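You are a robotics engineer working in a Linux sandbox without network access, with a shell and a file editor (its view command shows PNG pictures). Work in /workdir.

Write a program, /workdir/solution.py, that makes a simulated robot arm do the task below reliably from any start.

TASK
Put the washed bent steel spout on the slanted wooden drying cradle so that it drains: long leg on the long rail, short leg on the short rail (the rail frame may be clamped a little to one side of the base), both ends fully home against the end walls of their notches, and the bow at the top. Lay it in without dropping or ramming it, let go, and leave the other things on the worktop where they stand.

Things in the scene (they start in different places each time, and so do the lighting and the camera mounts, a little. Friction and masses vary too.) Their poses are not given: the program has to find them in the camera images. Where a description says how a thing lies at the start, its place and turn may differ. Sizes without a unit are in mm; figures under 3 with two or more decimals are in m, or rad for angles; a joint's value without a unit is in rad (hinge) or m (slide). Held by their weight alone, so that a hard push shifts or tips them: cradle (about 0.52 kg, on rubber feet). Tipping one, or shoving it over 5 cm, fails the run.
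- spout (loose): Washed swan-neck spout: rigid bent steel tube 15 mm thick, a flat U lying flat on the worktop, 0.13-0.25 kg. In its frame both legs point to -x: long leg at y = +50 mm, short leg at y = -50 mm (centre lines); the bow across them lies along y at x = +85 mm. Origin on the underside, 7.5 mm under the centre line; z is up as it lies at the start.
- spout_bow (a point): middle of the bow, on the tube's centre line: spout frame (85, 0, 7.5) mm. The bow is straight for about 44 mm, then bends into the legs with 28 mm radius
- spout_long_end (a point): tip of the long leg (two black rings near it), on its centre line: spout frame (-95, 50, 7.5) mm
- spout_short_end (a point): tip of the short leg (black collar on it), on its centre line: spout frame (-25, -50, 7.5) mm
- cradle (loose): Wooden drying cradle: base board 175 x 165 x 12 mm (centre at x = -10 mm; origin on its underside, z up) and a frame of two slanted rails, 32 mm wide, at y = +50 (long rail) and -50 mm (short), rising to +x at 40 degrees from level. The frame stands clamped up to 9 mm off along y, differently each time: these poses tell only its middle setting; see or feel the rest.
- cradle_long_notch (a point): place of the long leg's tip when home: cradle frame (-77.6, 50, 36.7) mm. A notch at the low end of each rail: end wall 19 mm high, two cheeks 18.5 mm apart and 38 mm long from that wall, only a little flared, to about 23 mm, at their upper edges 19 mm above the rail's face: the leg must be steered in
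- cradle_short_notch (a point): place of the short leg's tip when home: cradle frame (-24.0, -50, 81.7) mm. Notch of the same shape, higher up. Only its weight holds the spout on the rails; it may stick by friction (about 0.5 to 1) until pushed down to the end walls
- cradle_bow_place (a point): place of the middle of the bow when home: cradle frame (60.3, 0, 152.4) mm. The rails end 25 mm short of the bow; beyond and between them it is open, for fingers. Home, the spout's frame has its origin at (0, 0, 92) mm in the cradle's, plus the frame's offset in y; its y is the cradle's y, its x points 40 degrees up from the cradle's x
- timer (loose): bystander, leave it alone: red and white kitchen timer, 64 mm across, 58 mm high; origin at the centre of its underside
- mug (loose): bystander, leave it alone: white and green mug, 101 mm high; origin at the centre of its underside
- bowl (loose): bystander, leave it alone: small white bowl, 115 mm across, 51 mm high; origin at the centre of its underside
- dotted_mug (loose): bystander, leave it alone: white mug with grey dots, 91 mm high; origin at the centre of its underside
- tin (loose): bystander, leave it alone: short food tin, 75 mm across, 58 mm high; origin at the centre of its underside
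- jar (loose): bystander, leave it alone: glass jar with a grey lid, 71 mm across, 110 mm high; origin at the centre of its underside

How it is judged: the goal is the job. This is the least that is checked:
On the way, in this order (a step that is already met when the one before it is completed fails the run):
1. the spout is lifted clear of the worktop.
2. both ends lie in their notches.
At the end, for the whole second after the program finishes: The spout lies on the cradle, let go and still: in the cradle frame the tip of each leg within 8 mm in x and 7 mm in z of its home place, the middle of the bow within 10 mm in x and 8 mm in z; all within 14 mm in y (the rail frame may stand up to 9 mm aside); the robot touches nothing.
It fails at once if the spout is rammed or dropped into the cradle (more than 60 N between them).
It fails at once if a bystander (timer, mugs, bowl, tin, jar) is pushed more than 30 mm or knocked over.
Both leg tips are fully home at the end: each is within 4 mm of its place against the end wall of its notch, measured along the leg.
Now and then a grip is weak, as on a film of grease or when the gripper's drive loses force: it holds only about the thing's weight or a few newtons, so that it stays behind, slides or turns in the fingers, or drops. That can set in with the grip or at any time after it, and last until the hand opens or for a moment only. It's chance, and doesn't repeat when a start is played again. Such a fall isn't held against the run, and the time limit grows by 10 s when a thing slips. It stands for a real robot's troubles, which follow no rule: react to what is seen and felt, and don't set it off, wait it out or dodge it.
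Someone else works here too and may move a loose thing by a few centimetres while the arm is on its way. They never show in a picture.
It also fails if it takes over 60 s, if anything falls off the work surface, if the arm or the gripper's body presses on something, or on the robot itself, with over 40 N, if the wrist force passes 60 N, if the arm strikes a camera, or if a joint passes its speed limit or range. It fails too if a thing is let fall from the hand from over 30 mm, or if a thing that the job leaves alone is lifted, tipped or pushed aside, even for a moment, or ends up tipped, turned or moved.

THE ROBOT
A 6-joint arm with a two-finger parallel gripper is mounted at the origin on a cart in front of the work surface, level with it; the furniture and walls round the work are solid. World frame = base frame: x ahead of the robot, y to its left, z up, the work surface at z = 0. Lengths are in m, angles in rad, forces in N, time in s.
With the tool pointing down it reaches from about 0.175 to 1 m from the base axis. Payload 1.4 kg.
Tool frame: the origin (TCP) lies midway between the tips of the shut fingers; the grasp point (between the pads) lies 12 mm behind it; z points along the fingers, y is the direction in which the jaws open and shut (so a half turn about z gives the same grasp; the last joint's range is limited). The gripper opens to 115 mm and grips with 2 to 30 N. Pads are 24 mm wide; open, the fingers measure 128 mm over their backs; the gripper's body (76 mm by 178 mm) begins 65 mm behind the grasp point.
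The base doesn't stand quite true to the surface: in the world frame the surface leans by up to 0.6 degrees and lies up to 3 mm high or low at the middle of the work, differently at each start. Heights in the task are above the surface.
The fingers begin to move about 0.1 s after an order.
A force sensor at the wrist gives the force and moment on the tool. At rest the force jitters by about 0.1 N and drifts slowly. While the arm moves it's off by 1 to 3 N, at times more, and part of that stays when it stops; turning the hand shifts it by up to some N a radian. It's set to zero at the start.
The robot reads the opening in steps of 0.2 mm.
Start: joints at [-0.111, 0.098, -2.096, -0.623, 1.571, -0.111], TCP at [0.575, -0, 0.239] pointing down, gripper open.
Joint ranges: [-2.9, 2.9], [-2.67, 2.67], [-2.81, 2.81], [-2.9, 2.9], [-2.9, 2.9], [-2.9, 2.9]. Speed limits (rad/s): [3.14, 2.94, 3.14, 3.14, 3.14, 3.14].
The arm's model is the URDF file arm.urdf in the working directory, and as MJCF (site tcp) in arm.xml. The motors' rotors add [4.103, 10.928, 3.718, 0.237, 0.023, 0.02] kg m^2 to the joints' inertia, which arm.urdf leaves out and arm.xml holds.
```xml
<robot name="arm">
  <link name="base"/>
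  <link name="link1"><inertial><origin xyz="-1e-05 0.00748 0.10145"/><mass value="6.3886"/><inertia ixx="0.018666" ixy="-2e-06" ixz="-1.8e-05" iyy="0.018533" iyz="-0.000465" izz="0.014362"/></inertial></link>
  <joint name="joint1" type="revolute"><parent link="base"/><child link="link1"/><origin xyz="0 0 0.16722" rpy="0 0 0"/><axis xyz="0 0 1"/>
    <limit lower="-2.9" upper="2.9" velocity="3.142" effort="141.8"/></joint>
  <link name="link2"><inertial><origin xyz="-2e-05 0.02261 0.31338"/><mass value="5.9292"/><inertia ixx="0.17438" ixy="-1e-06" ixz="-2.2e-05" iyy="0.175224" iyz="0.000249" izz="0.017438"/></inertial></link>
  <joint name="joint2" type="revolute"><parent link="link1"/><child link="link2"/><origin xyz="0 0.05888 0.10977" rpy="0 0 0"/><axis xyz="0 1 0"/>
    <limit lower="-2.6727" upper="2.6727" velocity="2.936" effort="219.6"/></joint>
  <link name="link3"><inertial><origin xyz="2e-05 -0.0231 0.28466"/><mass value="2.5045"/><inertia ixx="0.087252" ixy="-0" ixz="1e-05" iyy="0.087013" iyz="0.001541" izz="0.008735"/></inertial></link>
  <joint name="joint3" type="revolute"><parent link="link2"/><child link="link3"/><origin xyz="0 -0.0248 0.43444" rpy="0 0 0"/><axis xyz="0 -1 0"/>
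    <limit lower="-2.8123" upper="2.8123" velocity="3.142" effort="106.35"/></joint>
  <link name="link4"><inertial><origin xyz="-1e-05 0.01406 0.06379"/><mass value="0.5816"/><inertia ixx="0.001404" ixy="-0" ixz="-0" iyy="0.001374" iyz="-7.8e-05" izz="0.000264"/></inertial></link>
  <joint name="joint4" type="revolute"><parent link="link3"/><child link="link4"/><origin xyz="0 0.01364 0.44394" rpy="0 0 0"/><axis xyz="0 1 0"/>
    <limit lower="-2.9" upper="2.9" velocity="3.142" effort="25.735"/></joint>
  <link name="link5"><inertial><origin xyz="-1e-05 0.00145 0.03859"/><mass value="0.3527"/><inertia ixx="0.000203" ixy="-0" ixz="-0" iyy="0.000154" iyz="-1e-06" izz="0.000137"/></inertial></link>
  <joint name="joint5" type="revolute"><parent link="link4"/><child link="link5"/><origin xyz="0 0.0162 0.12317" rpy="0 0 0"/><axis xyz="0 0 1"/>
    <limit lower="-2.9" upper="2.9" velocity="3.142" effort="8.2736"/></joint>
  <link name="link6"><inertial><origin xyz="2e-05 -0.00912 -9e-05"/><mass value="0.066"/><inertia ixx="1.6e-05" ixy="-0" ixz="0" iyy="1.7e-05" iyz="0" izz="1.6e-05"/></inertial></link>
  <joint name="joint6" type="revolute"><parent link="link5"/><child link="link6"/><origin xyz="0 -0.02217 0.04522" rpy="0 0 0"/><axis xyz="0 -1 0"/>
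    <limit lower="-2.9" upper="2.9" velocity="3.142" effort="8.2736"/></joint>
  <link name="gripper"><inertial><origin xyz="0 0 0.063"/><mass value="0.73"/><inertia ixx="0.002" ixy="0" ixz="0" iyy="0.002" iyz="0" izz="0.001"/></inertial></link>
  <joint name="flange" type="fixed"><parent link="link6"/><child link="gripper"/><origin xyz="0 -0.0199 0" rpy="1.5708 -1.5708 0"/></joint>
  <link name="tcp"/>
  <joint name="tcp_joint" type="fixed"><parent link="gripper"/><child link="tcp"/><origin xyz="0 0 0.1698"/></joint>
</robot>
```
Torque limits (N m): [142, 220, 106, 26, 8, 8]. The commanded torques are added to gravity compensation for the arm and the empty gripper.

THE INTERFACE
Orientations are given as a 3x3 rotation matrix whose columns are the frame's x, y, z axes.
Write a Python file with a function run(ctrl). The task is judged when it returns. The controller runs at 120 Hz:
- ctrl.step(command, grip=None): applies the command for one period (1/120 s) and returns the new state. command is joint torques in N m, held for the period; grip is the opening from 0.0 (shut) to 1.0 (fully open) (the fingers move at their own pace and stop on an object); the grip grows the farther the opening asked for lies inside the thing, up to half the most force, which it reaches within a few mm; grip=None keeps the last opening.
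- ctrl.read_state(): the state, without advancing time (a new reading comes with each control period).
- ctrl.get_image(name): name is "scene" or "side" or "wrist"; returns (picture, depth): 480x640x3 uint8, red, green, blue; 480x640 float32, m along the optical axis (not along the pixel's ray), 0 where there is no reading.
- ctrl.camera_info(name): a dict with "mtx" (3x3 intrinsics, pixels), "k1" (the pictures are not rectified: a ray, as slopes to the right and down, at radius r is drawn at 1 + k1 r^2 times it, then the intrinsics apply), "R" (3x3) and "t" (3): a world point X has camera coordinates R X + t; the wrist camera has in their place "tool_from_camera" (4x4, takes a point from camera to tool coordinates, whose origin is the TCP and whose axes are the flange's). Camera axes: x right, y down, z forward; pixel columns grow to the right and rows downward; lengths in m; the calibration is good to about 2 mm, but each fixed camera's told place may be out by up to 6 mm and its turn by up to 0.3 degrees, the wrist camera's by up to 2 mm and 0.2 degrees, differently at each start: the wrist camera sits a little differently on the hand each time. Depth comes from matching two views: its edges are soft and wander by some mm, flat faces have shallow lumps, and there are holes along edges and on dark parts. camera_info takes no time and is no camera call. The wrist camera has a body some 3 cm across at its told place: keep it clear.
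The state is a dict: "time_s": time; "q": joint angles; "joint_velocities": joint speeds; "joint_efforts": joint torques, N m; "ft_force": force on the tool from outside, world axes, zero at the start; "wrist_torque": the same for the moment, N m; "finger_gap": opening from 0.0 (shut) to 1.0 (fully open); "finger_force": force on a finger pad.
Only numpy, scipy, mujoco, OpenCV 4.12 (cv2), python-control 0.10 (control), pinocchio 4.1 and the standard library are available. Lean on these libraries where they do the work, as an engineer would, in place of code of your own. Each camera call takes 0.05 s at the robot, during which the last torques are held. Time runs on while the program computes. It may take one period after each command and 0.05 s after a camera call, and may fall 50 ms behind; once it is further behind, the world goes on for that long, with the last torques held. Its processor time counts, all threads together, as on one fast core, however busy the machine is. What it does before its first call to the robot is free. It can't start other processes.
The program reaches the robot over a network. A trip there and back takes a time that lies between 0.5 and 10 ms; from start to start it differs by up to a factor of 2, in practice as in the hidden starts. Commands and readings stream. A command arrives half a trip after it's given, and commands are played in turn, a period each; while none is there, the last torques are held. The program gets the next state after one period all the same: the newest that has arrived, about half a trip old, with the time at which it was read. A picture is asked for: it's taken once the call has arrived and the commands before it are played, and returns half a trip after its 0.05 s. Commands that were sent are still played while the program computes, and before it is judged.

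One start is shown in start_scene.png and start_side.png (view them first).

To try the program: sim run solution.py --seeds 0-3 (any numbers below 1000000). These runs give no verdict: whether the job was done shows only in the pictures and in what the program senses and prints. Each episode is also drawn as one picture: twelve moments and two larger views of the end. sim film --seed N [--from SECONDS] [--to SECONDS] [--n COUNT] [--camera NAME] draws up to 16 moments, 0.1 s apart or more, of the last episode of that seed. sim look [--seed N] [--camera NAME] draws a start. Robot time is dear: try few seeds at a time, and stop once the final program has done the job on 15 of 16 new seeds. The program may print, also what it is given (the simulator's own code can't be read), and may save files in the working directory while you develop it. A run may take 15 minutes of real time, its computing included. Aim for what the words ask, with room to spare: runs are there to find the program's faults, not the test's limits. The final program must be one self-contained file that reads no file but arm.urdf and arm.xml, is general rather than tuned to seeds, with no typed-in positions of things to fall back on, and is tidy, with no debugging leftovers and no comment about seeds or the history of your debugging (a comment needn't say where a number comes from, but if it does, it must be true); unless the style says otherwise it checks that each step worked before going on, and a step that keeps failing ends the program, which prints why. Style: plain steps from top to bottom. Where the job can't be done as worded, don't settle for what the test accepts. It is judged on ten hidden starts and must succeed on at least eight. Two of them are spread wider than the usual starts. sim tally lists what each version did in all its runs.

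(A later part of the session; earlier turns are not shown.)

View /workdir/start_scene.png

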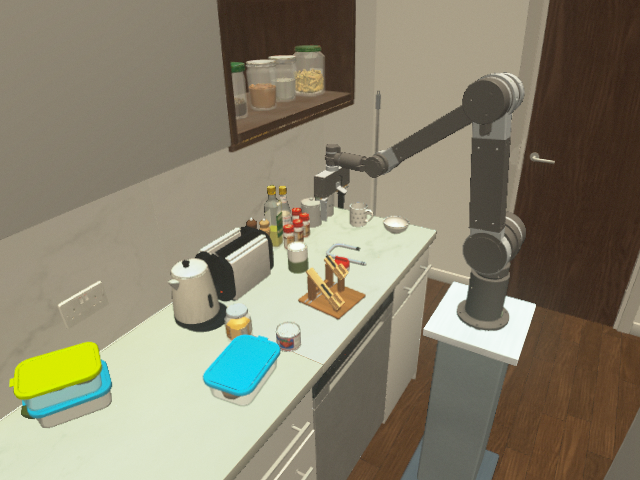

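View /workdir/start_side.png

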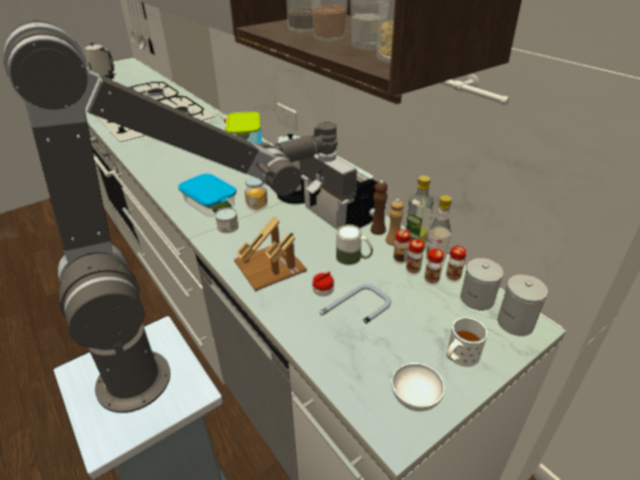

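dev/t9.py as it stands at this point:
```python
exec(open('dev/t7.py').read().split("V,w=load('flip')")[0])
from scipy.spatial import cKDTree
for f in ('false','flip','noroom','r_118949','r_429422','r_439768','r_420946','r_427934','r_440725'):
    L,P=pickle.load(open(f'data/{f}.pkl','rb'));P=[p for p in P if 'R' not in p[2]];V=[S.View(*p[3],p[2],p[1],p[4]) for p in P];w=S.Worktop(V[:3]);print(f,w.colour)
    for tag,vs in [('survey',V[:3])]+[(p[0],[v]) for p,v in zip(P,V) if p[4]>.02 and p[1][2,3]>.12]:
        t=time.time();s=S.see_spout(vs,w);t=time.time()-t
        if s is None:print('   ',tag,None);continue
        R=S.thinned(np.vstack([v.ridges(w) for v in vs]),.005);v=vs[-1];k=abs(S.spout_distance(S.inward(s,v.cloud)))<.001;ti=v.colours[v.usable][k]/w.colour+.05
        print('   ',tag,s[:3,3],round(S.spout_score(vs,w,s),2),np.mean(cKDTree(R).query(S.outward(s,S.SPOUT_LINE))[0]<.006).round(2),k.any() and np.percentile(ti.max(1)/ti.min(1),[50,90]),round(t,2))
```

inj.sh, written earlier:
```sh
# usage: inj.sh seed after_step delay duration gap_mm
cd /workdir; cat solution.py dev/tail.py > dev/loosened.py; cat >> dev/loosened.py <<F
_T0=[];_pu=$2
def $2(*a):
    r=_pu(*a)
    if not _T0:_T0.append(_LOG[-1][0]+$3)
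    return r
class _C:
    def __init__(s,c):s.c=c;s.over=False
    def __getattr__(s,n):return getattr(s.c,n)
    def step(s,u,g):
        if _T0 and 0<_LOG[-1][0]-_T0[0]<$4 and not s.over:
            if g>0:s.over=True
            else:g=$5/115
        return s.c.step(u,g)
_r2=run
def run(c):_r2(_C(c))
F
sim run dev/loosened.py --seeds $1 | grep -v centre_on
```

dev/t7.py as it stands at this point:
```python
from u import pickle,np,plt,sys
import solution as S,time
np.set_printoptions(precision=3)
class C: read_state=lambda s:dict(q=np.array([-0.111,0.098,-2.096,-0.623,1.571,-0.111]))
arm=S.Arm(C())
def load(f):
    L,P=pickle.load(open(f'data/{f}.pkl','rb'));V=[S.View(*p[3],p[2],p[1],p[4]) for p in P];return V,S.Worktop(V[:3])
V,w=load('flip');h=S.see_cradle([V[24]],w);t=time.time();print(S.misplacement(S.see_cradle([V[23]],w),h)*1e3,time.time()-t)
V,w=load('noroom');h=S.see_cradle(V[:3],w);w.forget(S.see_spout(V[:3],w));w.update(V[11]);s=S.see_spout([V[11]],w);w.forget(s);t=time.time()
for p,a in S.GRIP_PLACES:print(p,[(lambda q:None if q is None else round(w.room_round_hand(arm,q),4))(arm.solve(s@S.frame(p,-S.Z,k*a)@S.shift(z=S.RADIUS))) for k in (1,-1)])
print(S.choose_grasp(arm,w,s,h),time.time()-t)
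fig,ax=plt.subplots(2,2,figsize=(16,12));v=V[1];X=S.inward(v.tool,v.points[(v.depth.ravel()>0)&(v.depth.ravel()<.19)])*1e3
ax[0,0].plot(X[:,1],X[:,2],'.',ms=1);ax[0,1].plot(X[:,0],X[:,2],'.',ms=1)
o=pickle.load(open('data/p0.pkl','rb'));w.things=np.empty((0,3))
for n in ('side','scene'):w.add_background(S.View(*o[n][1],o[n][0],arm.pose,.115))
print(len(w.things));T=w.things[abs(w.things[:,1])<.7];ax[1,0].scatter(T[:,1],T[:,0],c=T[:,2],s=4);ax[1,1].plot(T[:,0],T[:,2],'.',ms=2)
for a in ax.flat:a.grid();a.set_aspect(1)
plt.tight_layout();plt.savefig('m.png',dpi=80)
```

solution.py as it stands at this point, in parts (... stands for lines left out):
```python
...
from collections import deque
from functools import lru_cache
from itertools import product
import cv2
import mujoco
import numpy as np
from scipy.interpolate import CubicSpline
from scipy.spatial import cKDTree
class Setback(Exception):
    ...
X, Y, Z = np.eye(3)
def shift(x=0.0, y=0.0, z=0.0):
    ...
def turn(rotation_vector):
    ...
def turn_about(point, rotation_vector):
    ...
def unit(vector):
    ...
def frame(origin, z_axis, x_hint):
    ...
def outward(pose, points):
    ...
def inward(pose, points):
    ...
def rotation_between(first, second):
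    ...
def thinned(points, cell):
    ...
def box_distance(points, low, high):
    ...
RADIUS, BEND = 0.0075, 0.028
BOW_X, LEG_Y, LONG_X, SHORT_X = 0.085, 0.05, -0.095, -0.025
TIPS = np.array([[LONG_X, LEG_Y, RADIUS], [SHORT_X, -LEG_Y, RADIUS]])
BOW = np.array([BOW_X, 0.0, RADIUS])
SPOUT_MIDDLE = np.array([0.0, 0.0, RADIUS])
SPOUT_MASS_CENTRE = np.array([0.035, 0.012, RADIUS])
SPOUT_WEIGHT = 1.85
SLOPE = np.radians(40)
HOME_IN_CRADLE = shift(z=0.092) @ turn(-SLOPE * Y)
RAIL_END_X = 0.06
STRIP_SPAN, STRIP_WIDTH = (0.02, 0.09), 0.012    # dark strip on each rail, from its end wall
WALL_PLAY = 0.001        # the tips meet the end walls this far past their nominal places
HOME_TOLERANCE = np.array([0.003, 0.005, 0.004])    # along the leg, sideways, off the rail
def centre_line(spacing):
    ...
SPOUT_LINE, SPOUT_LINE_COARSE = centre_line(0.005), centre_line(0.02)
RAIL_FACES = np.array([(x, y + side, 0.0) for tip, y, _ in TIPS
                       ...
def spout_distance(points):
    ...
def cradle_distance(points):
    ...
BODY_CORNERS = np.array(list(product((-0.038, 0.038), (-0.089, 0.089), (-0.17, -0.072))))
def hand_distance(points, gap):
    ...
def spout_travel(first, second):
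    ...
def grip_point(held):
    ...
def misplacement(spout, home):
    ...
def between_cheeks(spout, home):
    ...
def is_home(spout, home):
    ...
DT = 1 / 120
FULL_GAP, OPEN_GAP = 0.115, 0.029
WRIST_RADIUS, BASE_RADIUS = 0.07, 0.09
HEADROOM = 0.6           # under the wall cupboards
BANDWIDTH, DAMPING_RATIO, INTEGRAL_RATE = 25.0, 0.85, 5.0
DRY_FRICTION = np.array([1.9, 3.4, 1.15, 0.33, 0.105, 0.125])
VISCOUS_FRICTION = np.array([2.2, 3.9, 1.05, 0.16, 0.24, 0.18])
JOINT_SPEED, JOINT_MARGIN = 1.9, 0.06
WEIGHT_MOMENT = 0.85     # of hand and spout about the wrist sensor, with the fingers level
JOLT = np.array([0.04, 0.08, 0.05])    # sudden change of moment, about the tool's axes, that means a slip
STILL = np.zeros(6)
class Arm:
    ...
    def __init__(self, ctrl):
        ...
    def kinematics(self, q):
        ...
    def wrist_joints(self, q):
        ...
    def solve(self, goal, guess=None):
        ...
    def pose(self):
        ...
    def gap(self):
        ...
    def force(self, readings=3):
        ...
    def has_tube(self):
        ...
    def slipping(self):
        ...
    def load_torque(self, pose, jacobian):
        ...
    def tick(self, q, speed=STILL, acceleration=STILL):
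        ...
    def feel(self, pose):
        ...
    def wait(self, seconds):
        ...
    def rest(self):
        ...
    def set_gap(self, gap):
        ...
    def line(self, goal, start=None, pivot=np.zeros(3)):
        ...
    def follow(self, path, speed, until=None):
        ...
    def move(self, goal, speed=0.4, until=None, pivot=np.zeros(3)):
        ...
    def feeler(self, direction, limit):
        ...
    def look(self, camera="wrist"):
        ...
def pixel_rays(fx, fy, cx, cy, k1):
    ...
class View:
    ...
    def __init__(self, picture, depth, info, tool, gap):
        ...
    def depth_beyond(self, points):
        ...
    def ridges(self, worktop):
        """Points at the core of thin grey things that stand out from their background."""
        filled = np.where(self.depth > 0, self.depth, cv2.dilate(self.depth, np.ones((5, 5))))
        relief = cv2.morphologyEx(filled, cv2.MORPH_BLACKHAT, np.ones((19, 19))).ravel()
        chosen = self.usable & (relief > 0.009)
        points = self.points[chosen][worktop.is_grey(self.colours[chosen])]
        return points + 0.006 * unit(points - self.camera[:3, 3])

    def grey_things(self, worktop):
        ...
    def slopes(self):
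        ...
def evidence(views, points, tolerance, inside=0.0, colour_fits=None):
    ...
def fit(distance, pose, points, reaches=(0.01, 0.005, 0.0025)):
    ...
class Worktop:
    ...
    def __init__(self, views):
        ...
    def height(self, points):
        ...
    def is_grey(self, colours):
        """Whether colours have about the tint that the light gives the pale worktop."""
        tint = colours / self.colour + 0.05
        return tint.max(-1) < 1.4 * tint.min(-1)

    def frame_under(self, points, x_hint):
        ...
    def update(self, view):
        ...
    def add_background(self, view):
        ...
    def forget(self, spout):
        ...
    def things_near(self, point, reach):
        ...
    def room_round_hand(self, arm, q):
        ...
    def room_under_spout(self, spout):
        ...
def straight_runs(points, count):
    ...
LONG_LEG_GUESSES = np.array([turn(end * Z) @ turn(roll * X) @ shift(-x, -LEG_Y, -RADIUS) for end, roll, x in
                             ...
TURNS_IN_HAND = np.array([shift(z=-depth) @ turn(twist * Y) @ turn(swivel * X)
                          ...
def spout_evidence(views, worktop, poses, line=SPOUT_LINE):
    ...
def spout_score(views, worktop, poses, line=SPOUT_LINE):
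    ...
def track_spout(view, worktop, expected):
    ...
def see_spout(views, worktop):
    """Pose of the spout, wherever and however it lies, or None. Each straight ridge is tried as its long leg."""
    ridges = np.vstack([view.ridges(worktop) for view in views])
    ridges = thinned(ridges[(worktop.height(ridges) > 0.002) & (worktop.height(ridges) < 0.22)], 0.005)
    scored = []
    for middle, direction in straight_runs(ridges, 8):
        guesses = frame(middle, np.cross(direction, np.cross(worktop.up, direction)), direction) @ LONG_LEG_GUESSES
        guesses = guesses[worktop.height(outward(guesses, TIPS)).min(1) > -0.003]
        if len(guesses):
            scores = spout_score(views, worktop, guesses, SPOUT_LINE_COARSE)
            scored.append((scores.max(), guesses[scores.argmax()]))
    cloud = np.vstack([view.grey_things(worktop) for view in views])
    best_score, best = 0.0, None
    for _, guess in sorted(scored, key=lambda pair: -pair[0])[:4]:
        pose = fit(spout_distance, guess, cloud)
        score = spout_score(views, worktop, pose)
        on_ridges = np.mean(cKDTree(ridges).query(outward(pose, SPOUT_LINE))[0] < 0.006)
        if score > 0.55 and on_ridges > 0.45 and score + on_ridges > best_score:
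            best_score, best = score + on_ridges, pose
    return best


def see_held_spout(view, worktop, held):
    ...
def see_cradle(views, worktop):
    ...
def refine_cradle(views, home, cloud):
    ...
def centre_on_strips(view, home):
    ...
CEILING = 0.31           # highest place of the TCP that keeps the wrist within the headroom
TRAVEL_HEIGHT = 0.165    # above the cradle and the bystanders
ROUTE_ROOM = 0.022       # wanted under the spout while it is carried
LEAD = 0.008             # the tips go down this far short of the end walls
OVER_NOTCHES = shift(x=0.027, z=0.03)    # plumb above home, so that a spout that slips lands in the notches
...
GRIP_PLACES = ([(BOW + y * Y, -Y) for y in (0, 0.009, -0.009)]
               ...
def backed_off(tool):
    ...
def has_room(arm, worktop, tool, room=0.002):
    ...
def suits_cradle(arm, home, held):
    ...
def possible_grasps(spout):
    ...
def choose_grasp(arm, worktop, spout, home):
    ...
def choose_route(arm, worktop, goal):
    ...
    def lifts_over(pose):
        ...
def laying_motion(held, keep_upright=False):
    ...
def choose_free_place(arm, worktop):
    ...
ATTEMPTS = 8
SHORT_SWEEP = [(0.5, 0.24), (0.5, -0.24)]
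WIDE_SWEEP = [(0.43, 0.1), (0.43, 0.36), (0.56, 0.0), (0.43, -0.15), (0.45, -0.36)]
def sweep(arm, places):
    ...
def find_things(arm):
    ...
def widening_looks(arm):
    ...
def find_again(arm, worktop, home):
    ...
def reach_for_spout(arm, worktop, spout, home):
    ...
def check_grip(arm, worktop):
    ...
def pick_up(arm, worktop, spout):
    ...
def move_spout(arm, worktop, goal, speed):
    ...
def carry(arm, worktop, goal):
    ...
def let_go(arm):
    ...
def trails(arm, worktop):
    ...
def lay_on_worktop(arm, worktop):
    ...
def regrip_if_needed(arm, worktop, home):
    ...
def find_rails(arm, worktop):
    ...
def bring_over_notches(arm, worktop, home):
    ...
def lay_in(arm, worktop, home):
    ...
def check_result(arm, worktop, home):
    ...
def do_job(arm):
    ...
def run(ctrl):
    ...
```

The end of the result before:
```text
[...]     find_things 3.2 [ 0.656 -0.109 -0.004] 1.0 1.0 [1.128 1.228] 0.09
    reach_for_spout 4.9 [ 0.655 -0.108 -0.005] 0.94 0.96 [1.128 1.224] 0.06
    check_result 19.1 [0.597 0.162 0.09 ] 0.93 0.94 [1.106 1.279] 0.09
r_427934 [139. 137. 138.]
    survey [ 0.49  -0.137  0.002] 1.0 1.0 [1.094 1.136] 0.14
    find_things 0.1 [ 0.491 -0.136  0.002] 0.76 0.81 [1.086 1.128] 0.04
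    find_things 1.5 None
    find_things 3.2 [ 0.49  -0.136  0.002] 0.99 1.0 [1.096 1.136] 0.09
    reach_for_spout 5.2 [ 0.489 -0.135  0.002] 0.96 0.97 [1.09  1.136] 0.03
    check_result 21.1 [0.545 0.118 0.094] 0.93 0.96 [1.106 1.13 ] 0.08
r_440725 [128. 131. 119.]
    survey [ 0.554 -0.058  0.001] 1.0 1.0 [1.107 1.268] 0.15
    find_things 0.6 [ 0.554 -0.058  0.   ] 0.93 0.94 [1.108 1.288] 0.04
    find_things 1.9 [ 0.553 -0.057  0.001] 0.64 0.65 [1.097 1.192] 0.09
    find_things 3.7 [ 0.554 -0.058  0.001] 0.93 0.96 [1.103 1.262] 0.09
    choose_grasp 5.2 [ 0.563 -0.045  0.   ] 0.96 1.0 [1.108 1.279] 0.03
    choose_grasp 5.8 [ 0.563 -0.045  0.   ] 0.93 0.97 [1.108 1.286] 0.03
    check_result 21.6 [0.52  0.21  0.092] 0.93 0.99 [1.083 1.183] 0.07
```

```bash
cd /workdir; cat > dev/t10.py <<'E'
exec(open('dev/t7.py').read().split("V,w=load('flip')")[0])
np.set_printoptions(precision=2)
for f in ('false','flip','r_118949','r_429422','r_439768','r_420946','r_427934','r_440725'):
    L,P=pickle.load(open(f'data/{f}.pkl','rb'));P=[p for p in P if 'R' not in p[2]];V=[S.View(*p[3],p[2],p[1],p[4]) for p in P];w=S.Worktop(V[:3])
    for vs in (V[:3],V[-1:])[:1 if f=='false' else 2]:
        o=[]
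        for d,T in ((S.spout_distance,S.see_spout(vs,w)),(S.cradle_distance,S.see_cradle(vs,w))):
            c=np.vstack([v.colours[v.usable][abs(d(S.inward(T,v.cloud)))<.001] for v in vs]);c=c[c.max(1)>60];t=c/w.colour+.05
            o+=[np.percentile(t[:,0]/t[:,2],[2,15,50,98]),np.percentile(t.max(1)/t.min(1),[98])]
        print(f,*o)
E
OPENBLAS_NUM_THREADS=1 python3 dev/t10.py
```

```text
false [0.71 0.81 0.92 0.99] [1.41] [1.62 1.73 1.96 2.14] [2.14]
flip [0.9  0.91 0.95 1.2 ] [1.2] [1.67 1.83 2.11 2.22] [2.22]
flip [0.91 0.95 1.01 1.71] [1.71] [1.7  1.93 2.08 2.19] [2.19]
r_118949 [0.83 0.88 0.96 1.02] [1.2] [1.64 1.77 1.87 2.1 ] [2.1]
r_118949 [0.92 0.99 1.02 1.54] [1.54] [1.65 1.76 2.   2.12] [2.12]
r_429422 [0.78 0.86 0.96 1.06] [1.29] [1.64 1.75 1.97 2.1 ] [2.1]
r_429422 [0.81 0.93 0.99 1.35] [1.35] [1.6  1.76 1.96 2.05] [2.05]
r_439768 [0.74 0.85 0.93 1.  ] [1.36] [1.5  1.54 1.86 2.04] [2.04]
r_439768 [0.84 0.91 0.92 1.39] [1.39] [1.47 1.52 1.87 1.96] [1.96]
r_420946 [0.89 0.9  0.96 1.29] [1.29] [1.68 1.77 2.12 2.24] [2.24]
r_420946 [0.9  0.96 1.06 1.45] [1.45] [1.66 1.99 2.09 2.22] [2.22]
r_427934 [0.88 0.9  0.97 1.13] [1.14] [1.61 1.86 2.   2.13] [2.13]
r_427934 [0.9  1.03 1.1  1.28] [1.28] [1.65 1.87 1.99 2.12] [2.12]
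r_440725 [0.75 0.81 0.94 1.09] [1.33] [1.6  1.78 1.95 2.12] [2.12]
Traceback (most recent call last):
  File "/workdir/dev/t10.py", line 8, in <module>
    c=np.vstack([v.colours[v.usable][abs(d(S.inward(T,v.cloud)))<.001] for v in vs]);c=c[c.max(1)>60];t=c/w.colour+.05
                                           ~~~~~~~~^^^^^^^^^^^
  File "/workdir/solution.py", line 66, in inward
    return (points - pose[:3, 3]) @ pose[:3, :3]
                     ~~~~^^^^^^^
TypeError: 'NoneType' object is not subscriptable
```

```bash
cd /workdir; python3 - <<'E'
exec(open('dev/ed.py').read())
r('''        tint = colours / self.colour + 0.05
        return tint.max(-1) < 1.4 * tint.min(-1)''','''        red, _, blue = (colours / self.colour + 0.05).T
        return (red < 1.3 * blue) & (red > 0.55 * blue)''')
r('''        relief = cv2.morphologyEx(filled, cv2.MORPH_BLACKHAT, np.ones((19, 19))).ravel()''','''        padded = np.pad(filled, 19, mode="edge")
        relief = cv2.morphologyEx(padded, cv2.MORPH_BLACKHAT, np.ones((19, 19)))[19:-19, 19:-19].ravel()''')
r("score > 0.55 and on_ridges > 0.45 and","min(score, on_ridges) > 0.55 and")
E
OPENBLAS_NUM_THREADS=1 python3 dev/t9.py | cut -c1-75 | awk 'NR<16 || /None|survey|find_things|result/'; sh dev/inj.sh 9 find_rails 0.9 30 14.85;  sh dev/inj.sh 10 find_rails 0.0 30 14.85
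```

```text
false [120. 116.  94.]
    survey [ 0.55  -0.261 -0.001] 1.0 1.0 [1.128 1.311] 0.12
    find_things 0.6 [ 0.55  -0.261 -0.002] 0.78 0.74 [1.125 1.236] 0.03
    find_things 2.0 None
    find_things 3.8 [ 0.55  -0.261 -0.001] 0.96 1.0 [1.127 1.31 ] 0.08
    choose_grasp 5.7 [ 0.551 -0.263 -0.001] 0.94 1.0 [1.13  1.358] 0.05
    find_again 15.1 None
    find_again 16.1 None
    choose_grasp 18.6 None
    find_again 20.0 None
    find_again 20.7 None
    find_again 21.4 None
    find_again 22.1 [0.826 0.234 0.163] 0.58 0.82 [1.067 1.207] 0.08
    find_again 22.7 [0.826 0.235 0.164] 0.6 0.82 [1.072 1.207] 0.08
flip [130. 129. 132.]
    survey [0.447 0.194 0.001] 1.0 1.0 False 0.13
    find_things 0.1 None
    find_things 1.5 [0.447 0.195 0.001] 0.93 0.93 [1.098 1.159] 0.05
    find_things 3.3 None
    check_result 63.0 [ 0.538 -0.113  0.092] 0.93 0.96 [1.09  1.197] 0.08
    survey [ 0.512 -0.181  0.002] 1.0 1.0 [1.107 1.161] 0.11
    find_things 0.1 [ 0.512 -0.181  0.002] 0.78 0.81 [1.106 1.153] 0.03
    find_things 1.5 None
    find_things 3.3 [ 0.512 -0.182  0.003] 1.0 1.0 [1.108 1.148] 0.07
    survey [0.581 0.241 0.001] 1.0 1.0 False 0.12
    find_things 0.1 [0.581 0.24  0.001] 0.75 0.76 [1.093 1.147] 0.03
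    find_things 1.5 [0.581 0.241 0.001] 0.97 1.0 [1.08  1.165] 0.05
    find_things 3.3 None
    check_result 18.8 [ 0.609 -0.178  0.093] 0.93 0.96 [1.1   1.128] 0.09
    survey [ 0.502 -0.151 -0.002] 0.99 1.0 [1.098 1.257] 0.12
    find_things 0.1 [ 0.502 -0.151 -0.002] 0.82 0.81 [1.095 1.146] 0.03
    find_things 1.5 None
    find_things 3.2 [ 0.502 -0.152 -0.002] 0.99 1.0 [1.099 1.249] 0.08
    check_result 32.3 [0.613 0.243 0.093] 0.94 0.97 [1.088 1.138] 0.08
    survey [ 0.565  0.277 -0.002] 1.0 1.0 False 0.12
    find_things 0.1 None
    find_things 1.5 [ 0.565  0.277 -0.002] 1.0 1.0 [1.102 1.264] 0.06
    find_things 3.2 None
    check_result 31.6 [ 0.574 -0.252  0.088] 0.89 0.94 [1.107 1.151] 0.1
    survey [ 0.656 -0.109 -0.005] 1.0 1.0 [1.113 1.186] 0.09
    find_things 0.1 [ 0.655 -0.109 -0.005] 1.0 1.0 [1.123 1.237] 0.04
    find_things 1.5 [ 0.656 -0.11   0.011] 0.75 0.78 [1.128 1.256] 0.05
    find_things 3.2 [ 0.656 -0.109 -0.004] 1.0 1.0 [1.128 1.228] 0.05
    check_result 19.1 [0.597 0.162 0.09 ] 0.93 0.94 [1.106 1.279] 0.06
    survey [ 0.49  -0.137  0.002] 1.0 1.0 [1.094 1.136] 0.13
    find_things 0.1 [ 0.491 -0.136  0.002] 0.76 0.81 [1.086 1.128] 0.03
    find_things 1.5 None
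    find_things 3.2 [ 0.49  -0.136  0.002] 0.99 1.0 [1.096 1.136] 0.09
    check_result 21.1 [0.545 0.118 0.094] 0.93 0.96 [1.106 1.13 ] 0.07
    survey [ 0.554 -0.058  0.001] 1.0 1.0 [1.107 1.268] 0.12
    find_things 0.6 [ 0.554 -0.058  0.   ] 0.93 0.94 [1.108 1.288] 0.04
    find_things 1.9 [ 0.553 -0.057  0.001] 0.64 0.65 [1.097 1.192] 0.06
    find_things 3.7 [ 0.554 -0.058  0.001] 0.93 0.96 [1.103 1.262] 0.09
    check_result 21.6 [0.52  0.21  0.092] 0.93 0.99 [1.083 1.183] 0.06
seed 9: ran (26.39 s, 0.36 s of it while the program computed)
  peaks (forces smoothed over 0.04 s; joint_speed as a share of its limit): {'wrist_N': 8.96, 'joint_speed': 0.6}; upsets: ['spout was moved 22 mm at 6.1 s']
  printed:
      3.8 find_things ((([489.41, 163.36,  -0.85]), ([ -0.3 ,   0.22, -54.71])), (([ 622.53, -178.76,    0.42]), ([-0.25,  0.33, 19.07])))
      3.8 choose_grasp (([85.,  0.,  0.]), ([ 0.,  0., -1.]), ([ 0., -1.,  0.]))
      6.6 choose_grasp (([85.,  0.,  0.]), ([ 0.,  0., -1.]), ([ 0., -1.,  0.]))
      10.4 reach_for_spout (([466.97, 153.3 ,  -0.44]), ([ -0.54,   0.44, -54.27]))
      11.7 pick_up (([ 0.32,  1.03, -6.39]), ([0.37, 0.05, 0.24]))
      11.7 choose_route [0.129, 0.19]
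      14.5 check_grip (([ 0.14,  1.09, -6.37]), ([0.39, 0.09, 0.09]))
      14.5 find_rails (([ 620.68, -179.38,    0.09]), ([-0.28,  0.43, 19.2 ]))
      15.7 check_grip (([ 0.34,  1.07, -6.45]), ([1.08, 0.2 , 0.09]))
      15.7 find_rails (([ 620.85, -179.1 ,   -0.42]), ([-0.26,  0.33, 19.17]))
      16.1 bring_over_notches [-1.91  0.09  0.49 -1.76  0.2   0.38 -1.84  0.36  0.43]
      19.7 check_grip (([ 0.17,  0.89, -6.67]), ([-0.77,  0.39,  0.03]))
    19.8 s: the legs stopped 4 mm from home
      19.9 check_grip (([ 0.18,  1.18, -6.67]), ([-0.77,  0.35,  0.06]))
      23.2 check_grip (([ 0.1 ,  1.07, -6.84]), ([-2.43,  0.76, -0.04]))
      23.2 lay_in [-0.29  0.58  3.21 -0.13  0.7   1.89 -0.26  0.89 -0.94]
      24.9 check_result (([-0.27,  0.4 ,  3.65,  0.3 ,  0.82,  1.85, -0.03,  1.47, -1.05]), 'cradle', ([ 0.43, -0.24, -0.31]))
    Done: the tips are seen -0.3 and 0.3 mm from their places along the legs.
    data/r_443753.pkl
seed 9 drawn, picture: /workdir/pics/film_21_9.png
1 run
seed 10: ran (47.7 s, 0.8 s of it while the program computed)
  peaks (forces smoothed over 0.04 s; joint_speed as a share of its limit): {'wrist_N': 34.08, 'joint_speed': 0.58}
  printed:
      3.8 find_things ((([ 550.09, -261.16,   -1.28]), ([0.27, 0.48, 5.21])), (([496.07, 226.05,   1.88]), ([ 0.28,  0.23, 15.63])))
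      3.8 choose_grasp (([85.,  0.,  0.]), ([ 0.,  0., -1.]), ([ 0., -1.,  0.]))
      8.6 reach_for_spout (([ 550.77, -262.96,   -1.25]), ([0.14, 0.34, 5.18]))
      9.9 pick_up (([-0.22, -1.01, -4.99]), ([ 0.46,  0.04, -0.21]))
      9.9 choose_route [0.098, 0.191]
      12.9 check_grip (([-0.08, -0.8 , -5.09]), ([ 0.53, -0.  , -0.14]))
      12.9 find_rails (([496.9 , 224.97,   1.49]), ([ 0.28,  0.18, 15.67]))
    13.7 s: the spout has slipped out of the fingers
      15.1 find_again (([502.75, 129.66,  67.08]), ([-51.57, -67.16,  87.7 ]))
      15.1 choose_grasp (([84.94, 13.55,  1.54]), ([-0.01,  0.61, -0.79]), ([-0.01, -0.79, -0.61]))
      20.3 reach_for_spout (([501.06, 131.09,  67.19]), ([-51.47, -66.91,  87.6 ]))
      22.1 pick_up (([  7.27,  -0.97, -15.03]), ([ 0.77, 37.53, -0.09]))
      22.1 choose_route [0.257, 0.055, 0.025]
      23.2 check_grip (([  6.21,  -0.96, -14.26]), ([ 1.48, 34.4 , -0.57]))
      25.3 check_grip (([  6.89,  -0.85, -13.42]), ([ 9.96, 34.31, -5.29]))
    25.3 s: the spout has turned in the fingers
      25.5 check_grip (([  6.73,  -0.9 , -13.36]), ([ 9.96, 34.38, -5.54]))
      25.5 choose_route [0.182, 0.054, 0.024]
      28.8 lay_on_worktop 
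    29.2 s: the grip did not suit the cradle, so the spout was laid down for a new one
      30.5 find_again (([ 559.46, -161.61,   -0.81]), ([ 0.34,  0.03, 80.22]))
      30.5 choose_grasp (([85.,  0.,  0.]), ([ 0.,  0., -1.]), ([ 0., -1.,  0.]))
      34.6 reach_for_spout (([ 560.45, -161.75,   -0.99]), ([ 0.4 ,  0.02, 80.35]))
      35.9 pick_up (([-0.52, -0.94, -5.  ]), ([ 0.46, -0.07, -0.17]))
      35.9 choose_route [0.128, 0.191]
      38.2 check_grip (([-0.51, -1.01, -3.16]), ([14.08,  0.24, -0.24]))
    38.2 s: the spout has turned in the fingers
      38.4 check_grip (([-0.34, -1.2 , -3.17]), ([14.07,  0.23, -0.17]))
      38.4 choose_route [0.172]
      39.5 check_grip (([-0.39, -1.06, -3.19]), ([14.05,  0.18, -0.11]))
      39.5 find_rails (([497.65, 224.42,   1.42]), ([ 0.16,  0.26, 16.02]))
      40.6 check_grip (([-0.27, -0.96, -3.21]), ([13.96,  0.17, -0.09]))
      40.6 find_rails (([498.57, 224.77,   2.25]), ([ 0.18,  0.15, 15.97]))
      41.0 bring_over_notches [ 1.47 -2.29 -0.95  2.03 -1.89 -1.11  1.75 -1.27 -0.88]
      44.5 check_grip (([-0.4 , -0.98, -3.18]), ([13.66,  0.22, -0.21]))
      44.5 lay_in [-0.81 -0.25  0.31 -0.59 -0.1   0.22 -0.7   0.14  0.03]
      46.2 check_result (([-0.77, -0.57,  0.02, -0.73, -0.53,  0.17, -0.75, -0.49, -0.39]), 'cradle', ([ 0.15, -0.05,  0.22]))
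    Done: the tips are seen -0.8 and -0.7 mm from their places along the legs.
    data/r_427525.pkl
seed 10 drawn, picture: /workdir/pics/film_22_10.png
1 run
```

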